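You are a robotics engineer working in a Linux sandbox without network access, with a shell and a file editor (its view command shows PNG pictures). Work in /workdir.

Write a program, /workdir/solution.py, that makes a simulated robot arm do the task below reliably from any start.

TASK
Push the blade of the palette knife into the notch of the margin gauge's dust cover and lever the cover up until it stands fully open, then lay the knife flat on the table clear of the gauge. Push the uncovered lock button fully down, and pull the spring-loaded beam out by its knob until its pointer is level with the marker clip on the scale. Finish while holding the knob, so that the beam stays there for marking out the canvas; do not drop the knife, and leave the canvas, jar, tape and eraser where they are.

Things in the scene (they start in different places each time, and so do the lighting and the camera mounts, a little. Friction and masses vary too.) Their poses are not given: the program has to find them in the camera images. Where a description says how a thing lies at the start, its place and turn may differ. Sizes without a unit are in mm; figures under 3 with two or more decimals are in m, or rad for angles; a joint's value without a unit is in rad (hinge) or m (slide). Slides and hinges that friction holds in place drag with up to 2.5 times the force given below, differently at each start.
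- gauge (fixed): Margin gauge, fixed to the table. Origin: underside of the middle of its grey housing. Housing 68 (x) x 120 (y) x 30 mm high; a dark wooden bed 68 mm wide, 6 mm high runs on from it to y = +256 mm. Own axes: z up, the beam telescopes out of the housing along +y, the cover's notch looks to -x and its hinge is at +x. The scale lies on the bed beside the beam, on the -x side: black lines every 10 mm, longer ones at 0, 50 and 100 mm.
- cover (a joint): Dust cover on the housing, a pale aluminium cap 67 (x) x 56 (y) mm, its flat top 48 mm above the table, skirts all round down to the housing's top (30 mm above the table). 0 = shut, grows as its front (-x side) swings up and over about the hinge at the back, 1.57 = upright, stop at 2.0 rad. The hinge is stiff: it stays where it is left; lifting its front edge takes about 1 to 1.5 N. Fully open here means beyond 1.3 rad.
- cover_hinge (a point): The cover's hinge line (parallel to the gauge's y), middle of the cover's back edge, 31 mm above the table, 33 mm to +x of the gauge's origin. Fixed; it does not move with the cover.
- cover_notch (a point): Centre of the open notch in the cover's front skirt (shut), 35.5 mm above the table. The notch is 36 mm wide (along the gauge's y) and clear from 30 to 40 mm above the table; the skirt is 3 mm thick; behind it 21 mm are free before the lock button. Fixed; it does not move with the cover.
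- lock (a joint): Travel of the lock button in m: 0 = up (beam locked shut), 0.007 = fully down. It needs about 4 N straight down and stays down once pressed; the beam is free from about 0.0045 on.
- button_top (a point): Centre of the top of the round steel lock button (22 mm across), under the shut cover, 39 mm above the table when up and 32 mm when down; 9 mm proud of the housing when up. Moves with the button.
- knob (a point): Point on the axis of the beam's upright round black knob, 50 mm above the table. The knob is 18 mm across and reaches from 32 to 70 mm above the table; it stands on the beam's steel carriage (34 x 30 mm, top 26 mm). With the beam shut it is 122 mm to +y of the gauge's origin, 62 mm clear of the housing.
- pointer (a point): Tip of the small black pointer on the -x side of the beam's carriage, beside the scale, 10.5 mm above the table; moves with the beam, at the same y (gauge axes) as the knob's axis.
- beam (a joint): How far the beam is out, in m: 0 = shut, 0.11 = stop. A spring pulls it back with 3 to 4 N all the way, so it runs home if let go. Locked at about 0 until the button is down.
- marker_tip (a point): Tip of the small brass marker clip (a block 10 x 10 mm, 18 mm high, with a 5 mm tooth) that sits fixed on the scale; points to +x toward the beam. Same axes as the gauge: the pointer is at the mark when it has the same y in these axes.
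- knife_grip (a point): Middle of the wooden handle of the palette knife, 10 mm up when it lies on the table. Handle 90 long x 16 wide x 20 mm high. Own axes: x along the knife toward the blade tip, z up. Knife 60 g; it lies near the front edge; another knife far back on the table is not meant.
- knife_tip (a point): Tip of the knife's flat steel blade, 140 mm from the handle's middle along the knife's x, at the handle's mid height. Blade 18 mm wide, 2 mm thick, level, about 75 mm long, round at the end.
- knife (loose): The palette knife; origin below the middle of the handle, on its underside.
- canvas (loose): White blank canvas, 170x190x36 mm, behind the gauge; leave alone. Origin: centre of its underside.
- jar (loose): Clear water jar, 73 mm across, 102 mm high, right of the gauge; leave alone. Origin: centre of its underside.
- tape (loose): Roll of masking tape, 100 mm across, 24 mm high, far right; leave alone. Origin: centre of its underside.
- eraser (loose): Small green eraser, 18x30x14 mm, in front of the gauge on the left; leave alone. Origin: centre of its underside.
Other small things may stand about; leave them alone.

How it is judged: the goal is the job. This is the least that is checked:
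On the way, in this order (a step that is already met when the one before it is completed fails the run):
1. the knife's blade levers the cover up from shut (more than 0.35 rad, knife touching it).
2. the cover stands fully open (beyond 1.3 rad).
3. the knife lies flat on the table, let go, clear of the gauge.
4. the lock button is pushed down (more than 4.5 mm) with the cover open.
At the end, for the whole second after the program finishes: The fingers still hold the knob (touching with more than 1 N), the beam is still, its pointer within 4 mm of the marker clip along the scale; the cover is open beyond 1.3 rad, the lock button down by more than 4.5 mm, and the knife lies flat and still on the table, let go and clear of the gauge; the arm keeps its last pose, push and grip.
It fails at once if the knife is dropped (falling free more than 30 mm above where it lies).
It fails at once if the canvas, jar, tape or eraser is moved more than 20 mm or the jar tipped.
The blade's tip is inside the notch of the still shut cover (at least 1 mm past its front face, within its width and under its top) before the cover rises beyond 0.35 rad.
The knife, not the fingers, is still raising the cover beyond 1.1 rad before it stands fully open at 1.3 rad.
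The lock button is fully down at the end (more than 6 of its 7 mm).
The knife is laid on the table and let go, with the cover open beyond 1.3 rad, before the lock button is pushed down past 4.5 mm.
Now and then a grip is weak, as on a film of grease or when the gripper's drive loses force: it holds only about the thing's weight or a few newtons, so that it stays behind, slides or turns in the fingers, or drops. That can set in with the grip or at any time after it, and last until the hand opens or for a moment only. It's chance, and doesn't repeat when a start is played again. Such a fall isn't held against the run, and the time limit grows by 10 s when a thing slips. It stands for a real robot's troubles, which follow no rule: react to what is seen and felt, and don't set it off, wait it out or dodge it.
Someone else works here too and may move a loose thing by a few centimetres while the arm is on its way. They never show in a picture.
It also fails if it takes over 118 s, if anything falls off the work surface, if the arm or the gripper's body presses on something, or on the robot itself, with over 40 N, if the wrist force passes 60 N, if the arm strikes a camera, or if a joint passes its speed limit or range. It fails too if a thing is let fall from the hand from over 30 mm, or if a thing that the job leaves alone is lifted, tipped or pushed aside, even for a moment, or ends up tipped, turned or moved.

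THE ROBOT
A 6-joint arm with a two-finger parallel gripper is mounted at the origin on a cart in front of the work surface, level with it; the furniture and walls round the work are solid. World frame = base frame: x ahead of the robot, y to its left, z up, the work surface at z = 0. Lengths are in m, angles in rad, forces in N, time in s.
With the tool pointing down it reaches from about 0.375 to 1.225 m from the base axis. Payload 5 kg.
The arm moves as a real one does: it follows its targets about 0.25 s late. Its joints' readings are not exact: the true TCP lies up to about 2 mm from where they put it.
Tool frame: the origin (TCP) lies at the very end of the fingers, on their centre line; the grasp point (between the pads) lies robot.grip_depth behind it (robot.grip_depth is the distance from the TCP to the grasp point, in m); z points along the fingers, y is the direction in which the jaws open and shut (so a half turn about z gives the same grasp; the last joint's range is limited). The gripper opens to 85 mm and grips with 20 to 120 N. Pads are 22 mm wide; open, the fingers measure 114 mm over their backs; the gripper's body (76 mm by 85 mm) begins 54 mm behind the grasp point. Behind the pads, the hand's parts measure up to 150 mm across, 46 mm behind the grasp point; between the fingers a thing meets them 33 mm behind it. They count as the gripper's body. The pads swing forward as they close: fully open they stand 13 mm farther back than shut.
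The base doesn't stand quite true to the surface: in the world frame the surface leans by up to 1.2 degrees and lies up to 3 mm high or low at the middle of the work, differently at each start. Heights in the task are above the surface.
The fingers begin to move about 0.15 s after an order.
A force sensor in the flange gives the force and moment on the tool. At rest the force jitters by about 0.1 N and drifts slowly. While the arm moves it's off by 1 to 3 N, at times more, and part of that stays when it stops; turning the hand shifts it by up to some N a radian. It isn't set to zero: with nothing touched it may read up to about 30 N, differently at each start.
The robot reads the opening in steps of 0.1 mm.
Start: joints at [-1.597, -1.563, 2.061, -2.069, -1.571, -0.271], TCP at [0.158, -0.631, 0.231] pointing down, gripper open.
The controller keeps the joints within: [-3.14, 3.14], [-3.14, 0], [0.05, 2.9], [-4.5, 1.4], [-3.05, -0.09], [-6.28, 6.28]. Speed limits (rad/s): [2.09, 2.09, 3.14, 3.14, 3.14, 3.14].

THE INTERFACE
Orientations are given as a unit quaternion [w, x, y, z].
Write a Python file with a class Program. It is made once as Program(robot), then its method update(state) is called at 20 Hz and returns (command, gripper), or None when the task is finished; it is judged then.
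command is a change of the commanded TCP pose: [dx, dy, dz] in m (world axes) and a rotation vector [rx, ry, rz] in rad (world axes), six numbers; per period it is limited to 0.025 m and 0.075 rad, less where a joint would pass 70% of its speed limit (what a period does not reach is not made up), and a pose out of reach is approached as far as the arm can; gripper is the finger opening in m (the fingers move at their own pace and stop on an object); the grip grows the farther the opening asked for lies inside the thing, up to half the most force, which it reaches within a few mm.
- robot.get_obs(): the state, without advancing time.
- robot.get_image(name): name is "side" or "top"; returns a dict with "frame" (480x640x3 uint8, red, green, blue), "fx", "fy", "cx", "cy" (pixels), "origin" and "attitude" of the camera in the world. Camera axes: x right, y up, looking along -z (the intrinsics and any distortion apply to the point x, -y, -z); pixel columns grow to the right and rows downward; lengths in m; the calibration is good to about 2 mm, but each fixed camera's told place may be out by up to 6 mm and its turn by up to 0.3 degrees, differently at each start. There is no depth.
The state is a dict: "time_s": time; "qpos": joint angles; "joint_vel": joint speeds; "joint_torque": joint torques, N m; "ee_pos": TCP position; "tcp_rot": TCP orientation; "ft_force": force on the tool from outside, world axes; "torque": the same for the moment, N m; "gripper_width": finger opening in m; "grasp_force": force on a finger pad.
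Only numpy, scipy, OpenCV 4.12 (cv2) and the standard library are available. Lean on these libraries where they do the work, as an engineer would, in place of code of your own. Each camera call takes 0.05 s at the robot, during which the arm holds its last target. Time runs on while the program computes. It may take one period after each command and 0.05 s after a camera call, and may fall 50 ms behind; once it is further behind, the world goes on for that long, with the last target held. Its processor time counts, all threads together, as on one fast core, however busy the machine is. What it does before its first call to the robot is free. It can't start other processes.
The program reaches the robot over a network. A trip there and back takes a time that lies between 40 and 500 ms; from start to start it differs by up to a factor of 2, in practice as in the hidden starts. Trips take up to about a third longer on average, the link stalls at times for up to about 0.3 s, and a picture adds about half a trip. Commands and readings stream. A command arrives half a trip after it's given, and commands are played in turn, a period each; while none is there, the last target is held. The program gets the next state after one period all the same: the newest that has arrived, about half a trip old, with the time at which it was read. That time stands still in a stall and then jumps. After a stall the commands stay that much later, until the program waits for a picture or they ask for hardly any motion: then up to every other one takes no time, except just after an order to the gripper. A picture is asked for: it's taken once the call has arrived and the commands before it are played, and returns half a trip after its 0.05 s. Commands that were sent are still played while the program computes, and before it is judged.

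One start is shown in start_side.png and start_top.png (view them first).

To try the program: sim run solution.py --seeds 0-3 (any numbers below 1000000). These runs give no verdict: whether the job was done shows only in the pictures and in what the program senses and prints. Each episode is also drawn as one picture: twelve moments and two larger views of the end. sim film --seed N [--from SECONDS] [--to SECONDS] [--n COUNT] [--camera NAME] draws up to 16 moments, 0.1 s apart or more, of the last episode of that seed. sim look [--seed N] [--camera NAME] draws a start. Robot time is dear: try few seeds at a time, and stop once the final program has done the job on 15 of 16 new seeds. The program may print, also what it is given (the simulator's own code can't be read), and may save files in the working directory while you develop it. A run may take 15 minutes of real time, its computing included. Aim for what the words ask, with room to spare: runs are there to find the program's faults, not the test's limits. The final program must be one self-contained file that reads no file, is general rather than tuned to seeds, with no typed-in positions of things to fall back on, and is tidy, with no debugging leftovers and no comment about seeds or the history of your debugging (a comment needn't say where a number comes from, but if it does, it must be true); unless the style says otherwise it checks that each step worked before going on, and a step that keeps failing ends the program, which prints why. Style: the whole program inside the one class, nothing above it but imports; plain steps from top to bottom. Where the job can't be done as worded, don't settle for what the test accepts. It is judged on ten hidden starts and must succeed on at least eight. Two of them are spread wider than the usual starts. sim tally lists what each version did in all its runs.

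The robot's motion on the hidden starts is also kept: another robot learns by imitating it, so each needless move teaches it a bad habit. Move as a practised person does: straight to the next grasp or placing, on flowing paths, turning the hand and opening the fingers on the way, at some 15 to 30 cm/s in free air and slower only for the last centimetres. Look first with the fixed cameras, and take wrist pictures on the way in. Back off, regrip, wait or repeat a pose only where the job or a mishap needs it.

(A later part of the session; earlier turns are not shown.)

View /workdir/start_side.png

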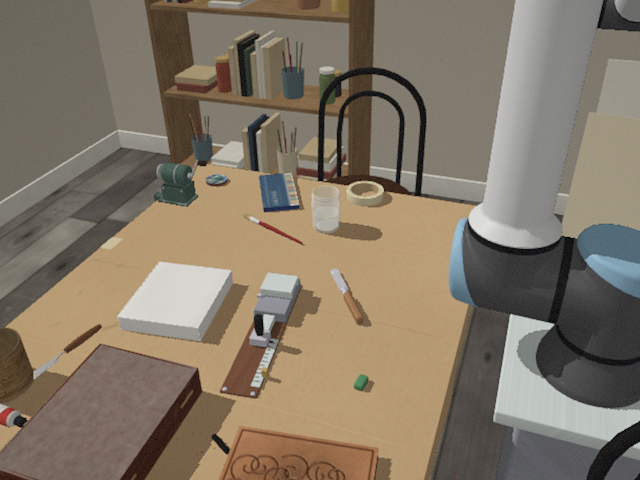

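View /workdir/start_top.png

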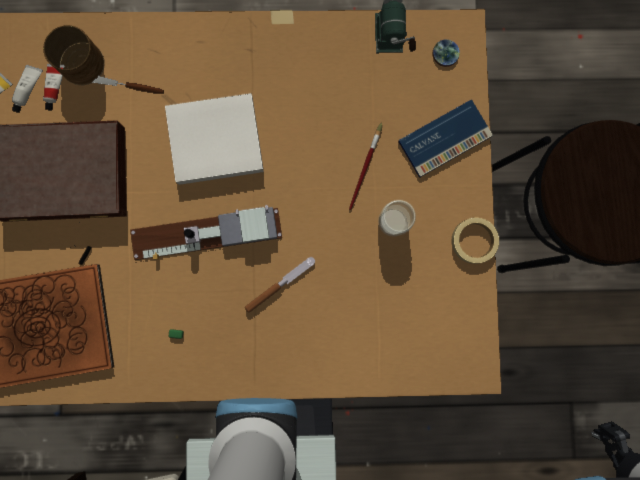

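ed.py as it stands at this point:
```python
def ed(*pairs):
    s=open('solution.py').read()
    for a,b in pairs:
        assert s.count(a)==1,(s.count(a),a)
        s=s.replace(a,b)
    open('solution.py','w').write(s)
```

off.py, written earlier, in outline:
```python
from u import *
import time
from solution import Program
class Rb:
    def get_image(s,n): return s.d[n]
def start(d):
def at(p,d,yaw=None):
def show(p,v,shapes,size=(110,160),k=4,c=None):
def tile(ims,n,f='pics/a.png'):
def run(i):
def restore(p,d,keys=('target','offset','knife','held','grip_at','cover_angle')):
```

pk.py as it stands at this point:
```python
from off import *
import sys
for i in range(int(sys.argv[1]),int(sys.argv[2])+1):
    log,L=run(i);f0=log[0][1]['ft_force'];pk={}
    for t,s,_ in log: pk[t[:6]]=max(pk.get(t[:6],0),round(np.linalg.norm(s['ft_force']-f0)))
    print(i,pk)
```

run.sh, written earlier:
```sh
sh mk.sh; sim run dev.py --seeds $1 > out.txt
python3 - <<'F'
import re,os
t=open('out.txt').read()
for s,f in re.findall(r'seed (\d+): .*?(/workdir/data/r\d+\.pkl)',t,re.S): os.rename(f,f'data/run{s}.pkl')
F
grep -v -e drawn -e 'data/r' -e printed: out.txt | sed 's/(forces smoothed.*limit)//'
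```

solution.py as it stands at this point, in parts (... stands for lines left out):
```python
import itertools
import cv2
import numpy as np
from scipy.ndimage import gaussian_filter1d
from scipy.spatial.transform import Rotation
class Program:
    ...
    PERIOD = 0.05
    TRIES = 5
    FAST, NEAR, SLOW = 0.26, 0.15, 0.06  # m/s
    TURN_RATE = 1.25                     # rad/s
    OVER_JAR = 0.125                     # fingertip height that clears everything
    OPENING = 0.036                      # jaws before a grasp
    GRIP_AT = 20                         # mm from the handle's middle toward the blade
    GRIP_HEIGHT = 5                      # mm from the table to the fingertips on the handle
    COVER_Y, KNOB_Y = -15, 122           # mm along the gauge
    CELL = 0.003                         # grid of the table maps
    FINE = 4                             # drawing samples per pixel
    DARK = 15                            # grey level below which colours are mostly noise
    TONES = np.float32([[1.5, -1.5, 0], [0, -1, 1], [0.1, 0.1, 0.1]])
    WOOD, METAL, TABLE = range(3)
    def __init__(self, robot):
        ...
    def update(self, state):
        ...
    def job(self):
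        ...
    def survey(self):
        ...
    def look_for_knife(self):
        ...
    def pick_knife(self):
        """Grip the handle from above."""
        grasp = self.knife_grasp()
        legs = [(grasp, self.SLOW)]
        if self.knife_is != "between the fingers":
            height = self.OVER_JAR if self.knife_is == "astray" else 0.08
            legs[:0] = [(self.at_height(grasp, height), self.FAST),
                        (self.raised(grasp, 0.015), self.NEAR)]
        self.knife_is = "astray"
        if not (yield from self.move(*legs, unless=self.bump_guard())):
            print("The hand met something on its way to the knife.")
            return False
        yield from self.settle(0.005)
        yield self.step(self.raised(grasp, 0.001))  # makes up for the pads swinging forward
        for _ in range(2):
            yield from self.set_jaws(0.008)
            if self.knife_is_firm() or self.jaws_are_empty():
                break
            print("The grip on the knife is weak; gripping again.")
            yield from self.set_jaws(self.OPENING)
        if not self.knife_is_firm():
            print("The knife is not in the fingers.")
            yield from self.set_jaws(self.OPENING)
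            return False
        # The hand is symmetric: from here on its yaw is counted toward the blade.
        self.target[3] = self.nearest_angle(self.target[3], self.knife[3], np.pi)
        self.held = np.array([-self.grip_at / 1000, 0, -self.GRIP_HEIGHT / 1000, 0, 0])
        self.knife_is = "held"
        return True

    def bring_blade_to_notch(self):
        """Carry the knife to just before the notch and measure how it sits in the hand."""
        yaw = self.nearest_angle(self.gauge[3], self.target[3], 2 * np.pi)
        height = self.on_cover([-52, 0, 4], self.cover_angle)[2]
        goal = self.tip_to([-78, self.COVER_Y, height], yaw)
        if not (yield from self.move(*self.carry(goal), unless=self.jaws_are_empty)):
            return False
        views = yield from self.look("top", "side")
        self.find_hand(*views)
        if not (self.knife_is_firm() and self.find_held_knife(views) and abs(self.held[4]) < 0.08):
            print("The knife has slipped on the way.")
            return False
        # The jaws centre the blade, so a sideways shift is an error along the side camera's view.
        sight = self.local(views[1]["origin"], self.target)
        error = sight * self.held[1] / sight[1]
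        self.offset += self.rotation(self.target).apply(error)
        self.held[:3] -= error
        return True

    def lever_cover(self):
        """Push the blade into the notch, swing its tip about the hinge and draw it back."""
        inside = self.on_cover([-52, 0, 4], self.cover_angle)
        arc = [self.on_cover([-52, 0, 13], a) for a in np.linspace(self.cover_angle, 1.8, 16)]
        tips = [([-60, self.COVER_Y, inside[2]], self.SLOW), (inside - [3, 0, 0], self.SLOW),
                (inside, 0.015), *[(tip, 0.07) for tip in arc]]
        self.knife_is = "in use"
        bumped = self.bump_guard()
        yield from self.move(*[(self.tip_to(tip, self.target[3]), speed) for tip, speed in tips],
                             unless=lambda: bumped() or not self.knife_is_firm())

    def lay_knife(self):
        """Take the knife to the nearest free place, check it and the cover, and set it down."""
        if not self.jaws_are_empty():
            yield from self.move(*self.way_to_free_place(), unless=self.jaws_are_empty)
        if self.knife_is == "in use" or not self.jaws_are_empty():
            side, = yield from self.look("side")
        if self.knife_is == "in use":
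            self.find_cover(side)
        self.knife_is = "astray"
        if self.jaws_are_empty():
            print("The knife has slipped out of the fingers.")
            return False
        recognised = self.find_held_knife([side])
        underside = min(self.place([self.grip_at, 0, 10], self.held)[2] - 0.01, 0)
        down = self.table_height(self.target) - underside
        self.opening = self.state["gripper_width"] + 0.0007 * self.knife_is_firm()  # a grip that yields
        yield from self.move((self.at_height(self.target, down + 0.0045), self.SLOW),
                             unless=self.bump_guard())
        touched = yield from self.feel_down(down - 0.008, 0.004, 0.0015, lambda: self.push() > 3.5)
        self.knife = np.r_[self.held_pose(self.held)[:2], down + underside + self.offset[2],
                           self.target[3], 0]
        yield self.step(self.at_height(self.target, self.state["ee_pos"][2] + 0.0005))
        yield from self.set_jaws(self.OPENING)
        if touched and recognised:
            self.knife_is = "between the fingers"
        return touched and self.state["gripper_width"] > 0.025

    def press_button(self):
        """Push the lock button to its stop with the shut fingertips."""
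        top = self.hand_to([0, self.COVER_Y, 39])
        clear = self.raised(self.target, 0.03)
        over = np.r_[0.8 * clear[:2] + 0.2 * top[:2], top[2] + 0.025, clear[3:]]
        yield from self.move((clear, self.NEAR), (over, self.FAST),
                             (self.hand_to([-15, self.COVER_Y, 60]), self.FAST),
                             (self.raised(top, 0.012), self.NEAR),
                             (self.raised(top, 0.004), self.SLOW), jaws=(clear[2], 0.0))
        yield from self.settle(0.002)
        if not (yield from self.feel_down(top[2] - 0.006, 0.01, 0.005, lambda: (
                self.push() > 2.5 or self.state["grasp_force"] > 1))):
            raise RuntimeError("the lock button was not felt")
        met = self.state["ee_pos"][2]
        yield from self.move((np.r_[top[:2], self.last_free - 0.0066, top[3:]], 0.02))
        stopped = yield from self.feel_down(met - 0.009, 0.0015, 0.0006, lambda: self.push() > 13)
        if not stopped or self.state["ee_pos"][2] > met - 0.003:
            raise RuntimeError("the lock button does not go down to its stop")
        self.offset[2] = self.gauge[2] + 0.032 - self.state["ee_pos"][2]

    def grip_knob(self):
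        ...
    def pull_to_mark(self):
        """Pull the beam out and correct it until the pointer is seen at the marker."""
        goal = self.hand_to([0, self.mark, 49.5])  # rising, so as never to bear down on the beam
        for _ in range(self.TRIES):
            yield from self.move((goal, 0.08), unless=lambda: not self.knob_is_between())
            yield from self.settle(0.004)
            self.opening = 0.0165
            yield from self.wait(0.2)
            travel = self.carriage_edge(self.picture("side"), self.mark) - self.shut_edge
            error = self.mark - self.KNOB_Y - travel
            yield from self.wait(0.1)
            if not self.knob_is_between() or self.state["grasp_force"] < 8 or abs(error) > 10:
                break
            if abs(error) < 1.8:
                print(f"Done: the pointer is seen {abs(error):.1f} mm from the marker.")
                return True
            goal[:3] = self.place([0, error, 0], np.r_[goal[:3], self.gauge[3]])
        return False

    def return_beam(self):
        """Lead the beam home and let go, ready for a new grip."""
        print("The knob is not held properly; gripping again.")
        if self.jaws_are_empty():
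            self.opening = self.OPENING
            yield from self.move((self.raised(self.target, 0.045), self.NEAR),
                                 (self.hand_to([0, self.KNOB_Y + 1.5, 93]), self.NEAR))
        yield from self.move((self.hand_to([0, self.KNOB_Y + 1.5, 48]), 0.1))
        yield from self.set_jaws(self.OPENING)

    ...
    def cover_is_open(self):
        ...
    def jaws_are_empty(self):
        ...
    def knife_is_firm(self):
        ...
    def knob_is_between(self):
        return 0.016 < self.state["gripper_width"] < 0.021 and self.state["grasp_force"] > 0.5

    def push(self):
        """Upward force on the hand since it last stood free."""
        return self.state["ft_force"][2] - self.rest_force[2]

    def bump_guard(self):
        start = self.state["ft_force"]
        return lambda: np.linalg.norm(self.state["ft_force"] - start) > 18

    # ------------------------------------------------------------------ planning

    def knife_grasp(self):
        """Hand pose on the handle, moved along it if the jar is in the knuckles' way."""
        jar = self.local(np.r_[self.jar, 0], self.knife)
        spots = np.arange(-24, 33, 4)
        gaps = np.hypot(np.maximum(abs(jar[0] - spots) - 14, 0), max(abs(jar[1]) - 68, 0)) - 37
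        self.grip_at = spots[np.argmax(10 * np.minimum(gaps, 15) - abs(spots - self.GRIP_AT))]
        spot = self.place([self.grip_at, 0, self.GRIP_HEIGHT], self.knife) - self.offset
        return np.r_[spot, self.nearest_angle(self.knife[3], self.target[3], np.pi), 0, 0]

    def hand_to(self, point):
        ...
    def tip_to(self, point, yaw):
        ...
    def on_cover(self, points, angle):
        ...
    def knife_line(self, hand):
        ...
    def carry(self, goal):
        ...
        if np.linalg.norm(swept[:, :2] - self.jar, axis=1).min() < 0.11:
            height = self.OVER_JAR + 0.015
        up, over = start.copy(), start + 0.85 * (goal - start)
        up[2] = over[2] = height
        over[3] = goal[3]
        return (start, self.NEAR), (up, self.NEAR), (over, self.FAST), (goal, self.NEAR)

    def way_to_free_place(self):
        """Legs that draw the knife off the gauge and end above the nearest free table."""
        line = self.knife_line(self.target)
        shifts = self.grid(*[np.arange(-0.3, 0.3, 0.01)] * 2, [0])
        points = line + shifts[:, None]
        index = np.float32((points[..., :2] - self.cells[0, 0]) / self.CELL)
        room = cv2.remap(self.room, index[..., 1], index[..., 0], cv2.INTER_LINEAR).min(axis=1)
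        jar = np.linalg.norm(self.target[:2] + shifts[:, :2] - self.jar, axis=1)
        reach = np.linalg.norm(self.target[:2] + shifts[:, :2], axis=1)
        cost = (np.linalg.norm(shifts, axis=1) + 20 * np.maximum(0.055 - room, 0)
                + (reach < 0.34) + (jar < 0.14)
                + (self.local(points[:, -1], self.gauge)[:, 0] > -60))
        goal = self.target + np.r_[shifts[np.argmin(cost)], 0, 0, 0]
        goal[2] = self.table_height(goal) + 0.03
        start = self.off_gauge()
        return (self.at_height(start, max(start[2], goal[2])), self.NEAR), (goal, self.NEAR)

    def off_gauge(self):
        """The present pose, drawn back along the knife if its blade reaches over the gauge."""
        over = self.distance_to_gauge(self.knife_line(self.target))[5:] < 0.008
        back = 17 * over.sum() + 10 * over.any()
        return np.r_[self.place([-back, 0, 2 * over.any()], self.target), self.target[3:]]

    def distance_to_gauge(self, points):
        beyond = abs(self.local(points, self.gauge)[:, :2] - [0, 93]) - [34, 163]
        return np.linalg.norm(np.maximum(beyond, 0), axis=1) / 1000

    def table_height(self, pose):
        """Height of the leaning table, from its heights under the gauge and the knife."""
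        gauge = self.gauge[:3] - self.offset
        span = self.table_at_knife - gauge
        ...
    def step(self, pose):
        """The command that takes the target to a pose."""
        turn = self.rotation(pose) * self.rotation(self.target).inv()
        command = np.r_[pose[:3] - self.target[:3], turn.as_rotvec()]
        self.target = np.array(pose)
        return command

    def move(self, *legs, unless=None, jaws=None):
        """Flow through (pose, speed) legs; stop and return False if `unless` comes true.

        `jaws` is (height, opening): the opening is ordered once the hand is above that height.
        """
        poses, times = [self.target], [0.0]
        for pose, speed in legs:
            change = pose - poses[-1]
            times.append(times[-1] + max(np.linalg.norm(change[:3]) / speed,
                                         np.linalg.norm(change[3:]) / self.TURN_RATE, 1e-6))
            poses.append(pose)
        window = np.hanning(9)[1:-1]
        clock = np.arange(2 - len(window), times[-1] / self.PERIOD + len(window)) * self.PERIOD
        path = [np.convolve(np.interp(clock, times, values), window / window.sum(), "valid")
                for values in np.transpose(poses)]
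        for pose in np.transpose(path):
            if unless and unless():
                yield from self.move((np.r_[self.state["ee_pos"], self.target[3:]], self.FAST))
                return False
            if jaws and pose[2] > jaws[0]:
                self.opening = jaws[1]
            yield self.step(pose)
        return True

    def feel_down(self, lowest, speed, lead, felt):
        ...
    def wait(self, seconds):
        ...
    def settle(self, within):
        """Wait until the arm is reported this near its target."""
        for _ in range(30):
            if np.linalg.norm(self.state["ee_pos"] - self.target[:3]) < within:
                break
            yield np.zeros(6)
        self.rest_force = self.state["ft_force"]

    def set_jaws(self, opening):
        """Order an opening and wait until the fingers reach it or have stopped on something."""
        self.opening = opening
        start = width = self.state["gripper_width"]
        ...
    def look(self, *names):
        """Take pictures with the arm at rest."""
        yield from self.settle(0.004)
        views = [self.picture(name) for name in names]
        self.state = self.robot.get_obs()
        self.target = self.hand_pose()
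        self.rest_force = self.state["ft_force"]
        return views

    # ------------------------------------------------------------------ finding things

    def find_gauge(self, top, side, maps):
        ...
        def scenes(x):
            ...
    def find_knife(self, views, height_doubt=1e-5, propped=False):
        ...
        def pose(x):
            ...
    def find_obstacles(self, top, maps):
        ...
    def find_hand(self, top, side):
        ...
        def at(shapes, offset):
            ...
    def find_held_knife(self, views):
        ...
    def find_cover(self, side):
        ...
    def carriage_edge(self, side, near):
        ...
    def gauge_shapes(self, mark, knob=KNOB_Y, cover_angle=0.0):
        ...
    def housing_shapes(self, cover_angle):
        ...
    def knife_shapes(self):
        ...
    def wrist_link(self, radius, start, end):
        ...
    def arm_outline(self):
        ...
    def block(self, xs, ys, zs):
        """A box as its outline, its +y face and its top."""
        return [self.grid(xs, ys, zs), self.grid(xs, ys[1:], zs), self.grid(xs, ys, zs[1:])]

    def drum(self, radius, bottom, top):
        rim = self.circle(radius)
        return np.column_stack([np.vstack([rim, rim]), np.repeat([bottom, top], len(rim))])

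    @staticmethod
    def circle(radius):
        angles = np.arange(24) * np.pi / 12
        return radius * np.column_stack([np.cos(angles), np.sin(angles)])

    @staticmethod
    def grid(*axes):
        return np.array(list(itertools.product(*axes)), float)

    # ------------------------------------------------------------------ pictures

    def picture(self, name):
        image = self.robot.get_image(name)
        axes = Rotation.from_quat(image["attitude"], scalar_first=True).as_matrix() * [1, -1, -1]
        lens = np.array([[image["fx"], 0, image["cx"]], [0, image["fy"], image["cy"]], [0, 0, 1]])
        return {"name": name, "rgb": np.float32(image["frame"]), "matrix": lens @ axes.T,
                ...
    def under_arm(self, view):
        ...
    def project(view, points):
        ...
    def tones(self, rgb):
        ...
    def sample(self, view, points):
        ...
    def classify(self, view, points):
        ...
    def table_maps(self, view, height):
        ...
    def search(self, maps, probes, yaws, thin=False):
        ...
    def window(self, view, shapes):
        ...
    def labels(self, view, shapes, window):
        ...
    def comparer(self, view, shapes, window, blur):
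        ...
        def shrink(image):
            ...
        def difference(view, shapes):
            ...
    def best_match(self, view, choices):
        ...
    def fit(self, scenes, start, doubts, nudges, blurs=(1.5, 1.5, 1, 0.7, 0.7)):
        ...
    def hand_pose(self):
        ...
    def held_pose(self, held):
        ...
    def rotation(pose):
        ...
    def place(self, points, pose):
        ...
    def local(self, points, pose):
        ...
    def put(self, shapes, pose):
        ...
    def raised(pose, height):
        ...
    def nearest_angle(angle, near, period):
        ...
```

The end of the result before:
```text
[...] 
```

```bash
cd /workdir; sh run.sh 42; sh run.sh 48
mkf(){ cat > $1 <<E
Logged=Program
class Program(Logged):
    n={}
    def update(s,st):
        c=super().update(st);s.n[s.tag]=k=s.n.get(s.tag,0)+1
        for t,a,b,w in $2:
            if c and s.tag==t and a<=k<b: return c[0],w
        return c
E
}
mkf fa.txt "[('bring_blade_to_notch',25,31,.024),('pull_to_mark',14,30,.04)]"; mkf fb.txt "[('lever_cover',30,90,.0156)]"; mkf fc.txt "[('lever_cover',42,48,.024)]"
FAULT=fa.txt sh run.sh 12; FAULT=fb.txt sh run.sh 13; FAULT=fc.txt sh run.sh 14; ls -t pics | head -3
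```

```text
seed 42: stopped at 0.89 s: the program stopped with an error, or used up its computing time (0.89 s)
  peaks : {'wrist_N': 0.02, 'joint_speed': 0.0}
    Traceback (most recent call last):
      File "/workdir/dev.py", line 810, in update
        c=super().update(st);g=s.steps.gi_yieldfrom;t=g.__name__ if g else 'end'
      File "/workdir/dev.py", line 49, in update
        return next(self.steps), self.opening
               ~~~~^^^^^^^^^^^^
      File "/workdir/dev.py", line 61, in job
        yield from self.look_for_knife()
      File "/workdir/dev.py", line 98, in look_for_knife
        yield from self.move((self.at_height(self.knife_grasp(), self.OVER_JAR), self.FAST))
                              ^^^^^^^^^^^^^^
    AttributeError: 'Program' object has no attribute 'at_height'. Did you mean: 'table_height'?
1 run
seed 48: stopped at 0.97 s: the program stopped with an error, or used up its computing time (0.97 s)
  peaks : {'wrist_N': 0.03, 'joint_speed': 0.0}
    Traceback (most recent call last):
      File "/workdir/dev.py", line 810, in update
        c=super().update(st);g=s.steps.gi_yieldfrom;t=g.__name__ if g else 'end'
      File "/workdir/dev.py", line 49, in update
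        return next(self.steps), self.opening
               ~~~~^^^^^^^^^^^^
      File "/workdir/dev.py", line 61, in job
        yield from self.look_for_knife()
      File "/workdir/dev.py", line 98, in look_for_knife
        yield from self.move((self.at_height(self.knife_grasp(), self.OVER_JAR), self.FAST))
                              ^^^^^^^^^^^^^^
    AttributeError: 'Program' object has no attribute 'at_height'. Did you mean: 'table_height'?
1 run
seed 12: stopped at 1.12 s: the program stopped with an error, or used up its computing time (1.12 s)
  peaks : {'wrist_N': 0.02, 'joint_speed': 0.0}
    Traceback (most recent call last):
      File "/workdir/dev.py", line 823, in update
        c=super().update(st);s.n[s.tag]=k=s.n.get(s.tag,0)+1
      File "/workdir/dev.py", line 810, in update
        c=super().update(st);g=s.steps.gi_yieldfrom;t=g.__name__ if g else 'end'
      File "/workdir/dev.py", line 49, in update
        return next(self.steps), self.opening
               ~~~~^^^^^^^^^^^^
      File "/workdir/dev.py", line 61, in job
        yield from self.look_for_knife()
      File "/workdir/dev.py", line 98, in look_for_knife
        yield from self.move((self.at_height(self.knife_grasp(), self.OVER_JAR), self.FAST))
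                              ^^^^^^^^^^^^^^
    AttributeError: 'Program' object has no attribute 'at_height'. Did you mean: 'table_height'?
1 run
seed 13: stopped at 1.02 s: the program stopped with an error, or used up its computing time (1.02 s)
  peaks : {'wrist_N': 0.03, 'joint_speed': 0.0}
    Traceback (most recent call last):
      File "/workdir/dev.py", line 823, in update
        c=super().update(st);s.n[s.tag]=k=s.n.get(s.tag,0)+1
      File "/workdir/dev.py", line 810, in update
        c=super().update(st);g=s.steps.gi_yieldfrom;t=g.__name__ if g else 'end'
      File "/workdir/dev.py", line 49, in update
        return next(self.steps), self.opening
               ~~~~^^^^^^^^^^^^
      File "/workdir/dev.py", line 61, in job
        yield from self.look_for_knife()
      File "/workdir/dev.py", line 98, in look_for_knife
        yield from self.move((self.at_height(self.knife_grasp(), self.OVER_JAR), self.FAST))
                              ^^^^^^^^^^^^^^
    AttributeError: 'Program' object has no attribute 'at_height'. Did you mean: 'table_height'?
1 run
seed 14: stopped at 0.90 s: the program stopped with an error, or used up its computing time (0.9 s)
  peaks : {'wrist_N': 0.03, 'joint_speed': 0.0}
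    Traceback (most recent call last):
      File "/workdir/dev.py", line 823, in update
        c=super().update(st);s.n[s.tag]=k=s.n.get(s.tag,0)+1
      File "/workdir/dev.py", line 810, in update
        c=super().update(st);g=s.steps.gi_yieldfrom;t=g.__name__ if g else 'end'
      File "/workdir/dev.py", line 49, in update
        return next(self.steps), self.opening
               ~~~~^^^^^^^^^^^^
      File "/workdir/dev.py", line 61, in job
        yield from self.look_for_knife()
      File "/workdir/dev.py", line 98, in look_for_knife
        yield from self.move((self.at_height(self.knife_grasp(), self.OVER_JAR), self.FAST))
                              ^^^^^^^^^^^^^^
    AttributeError: 'Program' object has no attribute 'at_height'. Did you mean: 'table_height'?
1 run
a.png
film_30_11.png
film_30_10.png
```

```bash
cd /workdir; python3 - <<'E'
from ed import ed
ed(("    @staticmethod\n    def nearest_angle","    @staticmethod\n    def at_height(pose, height):\n        return np.r_[pose[:2], height, pose[3:]]\n\n    @staticmethod\n    def nearest_angle"),
("""        back = 17 * over.sum() + 10 * over.any()
        return np.r_[self.place([-back, 0, 2 * over.any()], self.target), self.target[3:]]""","""        if not over.any():
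            return self.target
        back = np.linalg.norm(blade[-1] - blade[over.argmax()]) * 1000 + 20
        return np.r_[self.place([-back, 0, 2], self.target), self.target[3:]]"""),
("        over = self.distance_to_gauge(self.knife_line(self.target))[5:] < 0.008","        blade = self.knife_line(self.target)[5:]\n        over = self.distance_to_gauge(blade) < 0.008"),
("np.r_[top[:2], self.last_free - 0.0066, top[3:]]","self.at_height(top, self.last_free - 0.0066)"))
import re
s=open('solution.py').read()
print({a for a in re.findall(r'self\.(\w+)',s) if not re.search(rf'def {a}\(|\b{a}\b[^\n(]* = ',s)})
E
sh run.sh 42; grep -q Done out.txt && { FAULT=fa.txt sh run.sh 48; FAULT=fb.txt sh run.sh 13; FAULT=fc.txt sh run.sh 14; }; ls -t pics | head -4
```

```text
set()
seed 42: ran (47.88 s, 0.84 s of it while the program computed)
  peaks : {'wrist_N': 27.23, 'joint_speed': 0.41}
    0.0 look_for_knife z 231.3 w 85.4 gf 0
    4.4 pick_knife z 125.5 w 36.1 gf 0 g [501.9, -12.4, 1.9, 116.1, 4.6, 3.8] k [547.3, -168.9, 0.5, -2874.3, 0.0]
    7.9 bring_blade_to_notch z 8.2 w 14.3 gf 59 off [2.0, -0.8, -1.7] k [547.3, -168.9, 0.5, -2874.3, 0.0]
    The knife has slipped on the way.
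    12.2 lay_knife z 35.9 w 15.6 gf 11
    20.1 pick_knife z 6.6 w 30.2 gf 0 g [501.9, -12.4, 1.9, 116.1, 4.6, 3.8] k [337.5, -321.0, 0.7, 116.1, 0.0]
    21.4 bring_blade_to_notch z 8.1 w 14.3 gf 59 off [0.5, 0.6, -1.3] k [337.5, -321.0, 0.7, 116.1, 0.0]
    23.8 lever_cover z 34.1 w 14.3 gf 59 off [0.9, -1.6, -3.1] held [-19.4, 0.0, -5.2, 0.0, 2.7]
    27.8 lay_knife z 83.9 w 14.3 gf 59
    35.1 press_button z 8.6 w 34.6 gf 0 cover 1.76 held [-19.7, 0.0, -5.3, 0.0, -1.6]
    41.1 grip_knob z 35.2 w 0.0 gf 7 off [0.9, -1.6, -1.3]
    43.8 pull_to_mark z 51.3 w 17.7 gf 9
      err -0.2
    Done: the pointer is seen 0.2 mm from the marker.
    46.3 end z 52.5 w 17.1 gf 26
1 run
seed 48: ran (49.08 s, 0.82 s of it while the program computed)
  peaks : {'wrist_N': 51.11, 'joint_speed': 0.57}; upsets: ['knife was moved 16 mm at 3.3 s']
    0.0 look_for_knife z 231.3 w 85.4 gf 0
    4.2 pick_knife z 125.8 w 36.1 gf 0 g [503.8, -39.3, -5.0, 114.8, 5.2, -20.4] k [500.9, -237.3, -0.1, -2753.4, 0.0]
    8.0 bring_blade_to_notch z 7.4 w 14.2 gf 60 off [3.0, -2.4, -1.5] k [500.9, -237.3, -0.1, -2753.4, 0.0]
    The knife has slipped out of the fingers.
    10.7 look_for_knife z 41.7 w 8.0 gf 0
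    12.9 pick_knife z 125.0 w 36.1 gf 0 g [503.8, -39.3, -5.0, 114.8, 5.2, -20.4] k [438.1, -174.7, -1.4, -1707.7, -21.0]
    17.5 bring_blade_to_notch z 6.5 w 14.3 gf 59 off [3.0, -2.4, -1.5] k [438.1, -174.7, -1.4, -1707.7, -21.0]
    20.3 lever_cover z 27.9 w 14.3 gf 59 off [1.6, -3.0, -2.9] held [-18.0, 0.0, -4.6, 0.0, -5.8]
    24.3 lay_knife z 74.8 w 14.3 gf 59
    31.1 press_button z 8.5 w 31.0 gf 0 cover 1.76 held [-17.7, 0.0, -4.9, 0.0, -18.8]
    37.0 grip_knob z 28.4 w -0.0 gf 7 off [1.6, -3.0, -1.4]
    39.8 pull_to_mark z 44.5 w 17.7 gf 9
      err inf
    The knob is not held properly; gripping again.
    42.7 return_beam z 45.5 w 17.1 gf 24
    44.0 grip_knob z 44.8 w 30.4 gf 0 off [1.6, -3.0, -1.4]
    44.8 pull_to_mark z 44.5 w 17.7 gf 9
      err -1.5
    Done: the pointer is seen 1.5 mm from the marker.
    47.4 end z 45.4 w 16.9 gf 23
1 run
seed 13: ran (63.39 s, 1.45 s of it while the program computed)
  peaks : {'wrist_N': 24.98, 'joint_speed': 0.3}; upsets: ['knife was moved 32 mm at 3.4 s']
    0.0 look_for_knife z 231.3 w 85.4 gf 0
    4.4 pick_knife z 125.5 w 36.1 gf 0 g [685.3, -61.2, -2.2, -144.7, 7.2, 0.1] k [430.2, -171.2, 1.4, -1368.6, 0.0]
    8.2 bring_blade_to_notch z 8.6 w 14.3 gf 59 off [6.1, 3.8, -1.1] k [430.2, -171.2, 1.4, -1368.6, 0.0]
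    10.5 lever_cover z 30.4 w 14.3 gf 59 off [5.5, 3.6, -1.6] held [-21.0, 0.0, -4.3, 0.0, 13.2]
    14.2 lay_knife z 57.1 w 15.6 gf 12
    19.3 pick_knife z 9.0 w 32.0 gf 0 g [685.3, -61.2, -2.2, -144.7, 7.2, 0.1] k [456.4, -33.3, -0.2, -144.7, 0.0]
    20.7 bring_blade_to_notch z 7.6 w 14.3 gf 59 off [5.5, 3.6, -1.6] k [456.4, -33.3, -0.2, -144.7, 0.0]
    22.1 lever_cover z 62.1 w 14.3 gf 59 off [5.5, 4.4, -1.4] held [-19.8, 0.0, -2.6, 0.0, 20.9]
    24.4 lay_knife z 59.9 w 15.6 gf 13
    29.0 pick_knife z 7.6 w 33.4 gf 0 g [685.3, -61.2, -2.2, -144.7, 7.2, 0.1] k [449.9, -44.3, 0.1, -144.7, 0.0]
    30.2 bring_blade_to_notch z 7.6 w 14.3 gf 59 off [5.5, 4.4, -1.4] k [449.9, -44.3, 0.1, -144.7, 0.0]
    31.6 lever_cover z 61.2 w 14.3 gf 59 off [5.4, 4.1, -1.4] held [-19.7, 0.0, -2.7, 0.0, 22.5]
    33.7 lay_knife z 60.0 w 15.6 gf 13
    38.4 pick_knife z 7.5 w 32.1 gf 0 g [685.3, -61.2, -2.2, -144.7, 7.2, 0.1] k [458.3, -35.0, -0.0, -144.7, 0.0]
    39.7 bring_blade_to_notch z 7.4 w 14.5 gf 59 off [5.4, 4.1, -1.4] k [458.3, -35.0, -0.0, -144.7, 0.0]
    41.1 lever_cover z 60.9 w 14.5 gf 59 off [5.5, 4.4, -1.2] held [-19.8, 0.0, -2.5, 0.0, 22.7]
    44.9 lay_knife z 78.0 w 14.5 gf 59
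    50.3 press_button z 7.5 w 31.1 gf 0 cover 1.76 held [-19.5, 0.0, -2.3, -0.0, 22.5]
    56.3 grip_knob z 30.8 w 0.0 gf 7 off [5.5, 4.4, -1.0]
    59.1 pull_to_mark z 46.8 w 17.7 gf 9
      err -1.8
    Done: the pointer is seen 1.8 mm from the marker.
    61.8 end z 47.7 w 17.1 gf 25
1 run
seed 14: ran (65.68 s, 1.23 s of it while the program computed)
  peaks : {'wrist_N': 26.57, 'joint_speed': 0.41}
    0.0 look_for_knife z 231.4 w 85.4 gf 0
    4.8 pick_knife z 125.5 w 36.1 gf 0 g [678.3, -33.0, 2.9, 220.3, 1.7, -5.5] k [582.5, -58.7, 4.5, -1970.0, -0.0]
    8.2 bring_blade_to_notch z 11.7 w 13.9 gf 60 off [-1.1, 7.5, -1.2] k [582.5, -58.7, 4.5, -1970.0, -0.0]
    12.4 lever_cover z 38.0 w 13.9 gf 60 off [-0.4, 8.0, 0.8] held [-20.0, 0.0, -8.4, 0.0, -3.5]
    16.5 lay_knife z 83.6 w 8.0 gf 0
    The knife has slipped out of the fingers.
    17.2 look_for_knife z 77.1 w 8.0 gf 0
    19.9 pick_knife z 125.0 w 36.1 gf 0 g [678.3, -33.0, 2.9, 220.3, 1.7, -5.5] k [549.6, -73.2, 12.4, 300.8, -166.3]
    24.5 bring_blade_to_notch z 20.8 w 14.0 gf 60 off [-0.4, 8.0, 0.8] k [549.6, -73.2, 12.4, 300.8, -166.3]
    The knife has slipped on the way.
    26.4 lay_knife z 69.0 w 14.0 gf 60
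    30.9 pick_knife z 18.4 w 33.1 gf 0 g [678.3, -33.0, 2.9, 220.3, 1.7, -5.5] k [460.6, -94.6, 6.5, 220.3, 0.0]
    32.4 bring_blade_to_notch z 11.9 w 13.7 gf 59 off [-0.7, 8.0, 0.7] k [460.6, -94.6, 6.5, 220.3, 0.0]
    The knife has slipped out of the fingers.
    33.7 look_for_knife z 66.5 w 8.0 gf 0
    36.1 pick_knife z 125.0 w 36.1 gf 0 g [678.3, -33.0, 2.9, 220.3, 1.7, -5.5] k [459.1, -95.7, 5.6, 226.5, 19.7]
    40.5 bring_blade_to_notch z 10.6 w 13.9 gf 60 off [-0.7, 8.0, 0.7] k [459.1, -95.7, 5.6, 226.5, 19.7]
    41.7 lever_cover z 67.0 w 13.9 gf 59 off [-0.9, 8.4, 1.2] held [-19.6, 0.0, -8.2, 0.0, 0.6]
    45.5 lay_knife z 83.0 w 13.9 gf 59
    53.2 press_button z 10.6 w 30.5 gf 0 cover 1.68 held [-19.1, -0.0, -7.9, -0.0, 1.0]
    59.1 grip_knob z 32.0 w -0.0 gf 6 off [-0.9, 8.4, 2.9]
    61.7 pull_to_mark z 48.2 w 17.7 gf 9
      err -1.5
    Done: the pointer is seen 1.5 mm from the marker.
    64.1 end z 49.0 w 16.9 gf 23
1 run
film_39_14.png
film_38_13.png
film_37_48.png
film_36_42.png
```

```bash
cd /workdir; cat > ev.py <<'E'
from off import *
import sys
for i in sys.argv[1:]:
    log,_=run(i);f0=log[0][1]['ft_force'];last=(0,0,0);print('seed',i)
    for t,s,p in log:
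        c=(s['gripper_width']*1e3,s['grasp_force'],np.linalg.norm(s['ft_force']-f0))
        if (abs(c[1]-last[1])>10 and t[:3] in('bri','lev')) or (c[2]>28 and abs(c[2]-last[2])>5):
            print(' ',t[:6],'%.2f'%s['time_s'],(s['ee_pos']*1e3).round(1),np.round(c,1),(s['ft_force']-f0).round(0))
        last=c
E
python3 ev.py 42 48 13 14
```

View /workdir/pics/film_36_42.png

```text
seed 42
  bring_ 8.73 [ 526.1 -173.4   34.9] [15.3 28.7  1.8] [ 0. -2. -1.]
  bring_ 8.78 [ 526.2 -173.5   41.4] [15.6 12.2  2.6] [-1. -2. -2.]
seed 48
  bring_ 9.78 [ 428.5 -193.2   41.6] [21.3  0.   0.7] [-1. -0.  0.]
  return 43.62 [485.6 112.   45.4] [17.1 25.7 32. ] [-14.  -1.  29.]
  return 43.75 [486.9 102.1  45.4] [17.1 26.6 43.2] [-20.  -2.  38.]
  return 43.87 [487.8  94.3  45.4] [17.1 27.2 50.4] [-23.  -3.  45.]
seed 13
  lever_ 13.72 [541.6 -59.9  40.7] [15.6 12.4  2.7] [ 2. -1. -2.]
  lever_ 23.93 [484.  -51.5  59.7] [15.6 12.7  2.6] [-0. -3. -1.]
  lever_ 33.34 [481.8 -51.9  59.4] [15.6 13.9  3. ] [ 2. -3. -0.]
seed 14
  lever_ 15.96 [568.9 -81.   74.5] [14.5 42.7  2.8] [-2.  0. -2.]
  lever_ 16.02 [572.4 -80.3  76.7] [22.2  0.   0.4] [-0.  0. -0.]
  bring_ 32.49 [480.9 -98.4  11.9] [15.3 19.6  0.8] [ 0.  1. -1.]
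  bring_ 32.56 [480.8 -98.3  11.8] [15.9  1.9  0.8] [ 0.  0. -1.]
```

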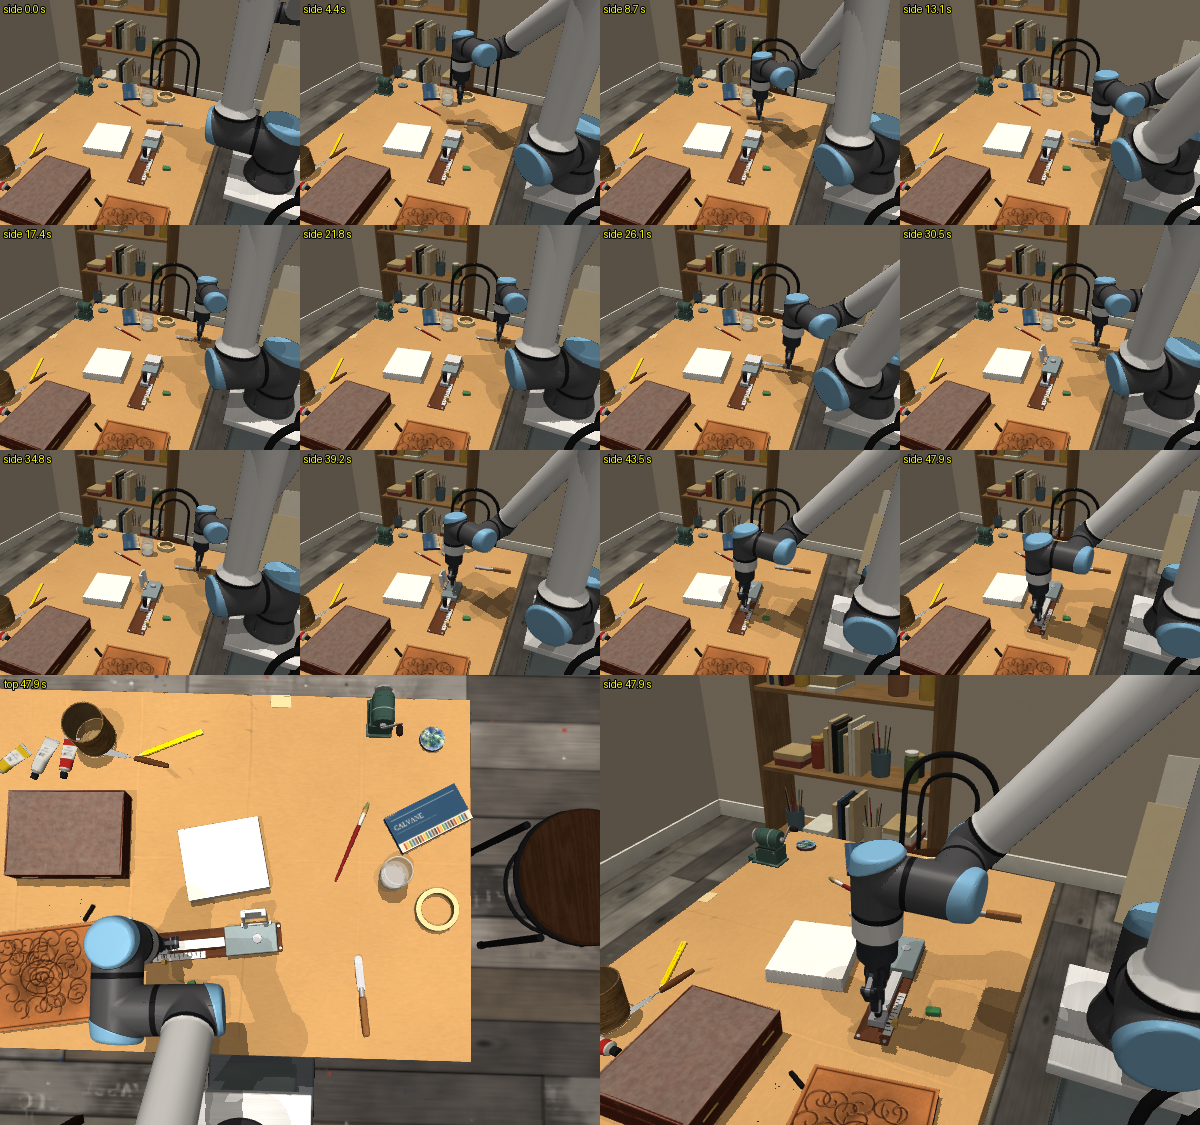

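```bash
cd /workdir; python3 pk.py 13 14; python3 pk.py 42 42; python3 - <<'E'
from ed import ed
s=open('solution.py').read()
cut=lambda a,b:s[s.index(a):s.index(b)]
ed((cut("    def way_to_free_place","    def off_gauge"),'''    def way_to_free_place(self):
        """Legs that draw the knife off the gauge and end above the nearest free table.

        The place is in front of the gauge, where the side camera sees both knife and cover.
        """
        start = self.off_gauge()
        shifts = self.grid(np.arange(-0.25, 0.1, 0.01), np.arange(-0.3, 0.2, 0.01), [0])
        hands = start[:3] + shifts
        barred = ((np.linalg.norm(hands[:, :2], axis=1) < 0.33)
                  | (np.linalg.norm(hands[:, :2] - self.jar, axis=1) < 0.14)
                  | (self.local(hands, self.gauge)[:, 1] > 20))
        options = []
        for turn in (0, -0.3, 0.3, -0.6, 0.6, 0.9):
            points = self.knife_line(start + [0, 0, 0, turn, 0, 0]) + shifts[:, None]
            index = np.float32((points[..., :2] - self.cells[0, 0]) / self.CELL)
            room = cv2.remap(self.room, index[..., 1], index[..., 0], cv2.INTER_LINEAR).min(axis=1)
            cost = (np.linalg.norm(shifts, axis=1) + 0.1 * abs(turn) + 20 * np.maximum(0.05 - room, 0)
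                    + barred + (self.local(points[:, -1], self.gauge)[:, 0] > -50))
            options.append((cost.min(), *shifts[cost.argmin()], turn, 0, 0))
        goal = start + min(options)[1:]
        goal[2] = self.table_height(goal) + 0.03
        height = max(start[2], goal[2] + 0.01)
        return ((self.at_height(start, height), self.NEAR),
                (self.at_height(start + 0.7 * (goal - start), height), self.FAST), (goal, self.NEAR))

'''),
('''def move(self, *legs, unless=None, jaws=None):
        """Flow through (pose, speed) legs; stop and return False if `unless` comes true.

''','''def move(self, *legs, unless=None, careful=False, jaws=None):
        """Flow through (pose, speed) legs; stop and return False if `unless` comes true.

        A `careful` move also stops, at the place where it was felt, on any bump.
'''),
("""        for pose in np.transpose(path):
            if unless and unless():
""","""        force = self.state["ft_force"]
        for pose in np.transpose(path):
            if unless and unless():
                return False
            if careful and np.linalg.norm(self.state["ft_force"] - force) > 18:
"""),
(cut("    def bump_guard","    # ------------------------------------------------------------------ planning"),""),
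("*legs, unless=self.bump_guard()","*legs, careful=True"),
("        bumped = self.bump_guard()\n",""),("unless=lambda: bumped() or not self.knife_is_firm())","unless=lambda: not self.knife_is_firm(), careful=True)"),
("down + 0.0045), self.SLOW),\n                             unless=self.bump_guard())","down + 0.003), self.SLOW), careful=True)"),
("0.004, 0.0015, lambda","0.004, 0.0014, lambda"),
("""        if not (yield from self.move(*self.carry(goal), unless=self.jaws_are_empty)):
""","""        if not (yield from self.move(*self.carry(goal), unless=lambda: not self.knife_is_firm())):
            print("The grip on the knife has weakened.")
"""),
("""        goal = self.hand_to([0, self.mark, 49.5])  # rising, so as never to bear down on the beam
""","""        rise = 1 + self.gauge[5] * (self.mark - self.KNOB_Y)  # so as not to bear down on the beam
        goal = self.hand_to([0, self.mark, 48 + rise])
"""),
("""        yield from self.move((self.hand_to([0, self.KNOB_Y + 1.5, 48]), 0.1))
""","""        else:
            self.opening = 0.02
        yield from self.move((self.hand_to([0, self.KNOB_Y + 1.5, 48]), 0.1))
"""),
("""        self.grip_at = spots[np.argmax(10 * np.minimum(gaps, 15) - abs(spots - self.GRIP_AT))]
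""","""        # A grip nearer the blade keeps the hand away from the robot's base at a close gauge.
        wanted = self.GRIP_AT if self.gauge[0] > 0.51 else spots[-1]
        self.grip_at = spots[np.argmax(10 * np.minimum(gaps, 15) - abs(spots - wanted))]
"""),
)
e=open('exp.py').read();e=e[:e.index("        a=2.506")].replace('exp.pkl','exp2.pkl')+"""        yield from s.move(([.4,-.2,.12,0],.26),([.31,-.03,.04,0],.2))
        for x in (.29,.275,.26,.25,.24):
            yield from s.move(([x,-.03,.04,0],.04)); print(s.st['ee_pos'].round(3),s.st['qpos'].round(2),s.st['joint_torque'].round(0))
        yield from s.wait(.5)
"""
open('exp2.py','w').write(e)
E
sim run exp2.py --seeds 3
```

```text
13 {'look_f': 4, 'pick_k': 19, 'bring_': 4, 'lever_': 4, 'lay_kn': 26, 'press_': 13, 'grip_k': 20, 'pull_t': 19, 'end': 18}
14 {'look_f': 4, 'pick_k': 5, 'bring_': 3, 'lever_': 4, 'lay_kn': 27, 'press_': 13, 'grip_k': 19, 'pull_t': 17, 'end': 16}
42 {'look_f': 4, 'pick_k': 17, 'bring_': 4, 'lay_kn': 30, 'lever_': 4, 'press_': 15, 'grip_k': 28, 'pull_t': 13, 'end': 12}
seed 3: ran (8.92 s)
  peaks (forces smoothed over 0.04 s; joint_speed as a share of its limit): {'wrist_N': 1.11, 'joint_speed': 0.25}
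  printed:
    [ 0.302 -0.03   0.04 ] [-0.71 -2.05  2.81 -2.33 -1.57 -0.71] [ -0.   8. -34.  -4.  -0.  -0.]
    [ 0.287 -0.03   0.04 ] [-0.75 -2.13  2.84 -2.28 -1.57 -0.75] [ -1.  11. -36.  -4.  -0.  -0.]
    [ 0.271 -0.03   0.04 ] [-0.8  -2.21  2.85 -2.21 -1.57 -0.8 ] [ -1.  16. -37.  -4.  -0.  -0.]
    [ 0.26 -0.03  0.04] [-0.84 -2.29  2.87 -2.15 -1.57 -0.84] [ -1.  19. -39.  -4.  -0.  -0.]
    [ 0.25 -0.03  0.04] [-0.88 -2.36  2.88 -2.09 -1.57 -0.88] [ -1.  22. -40.  -4.  -0.  -0.]
seed 3 drawn, picture: /workdir/pics/film_40_3.png
1 run
```

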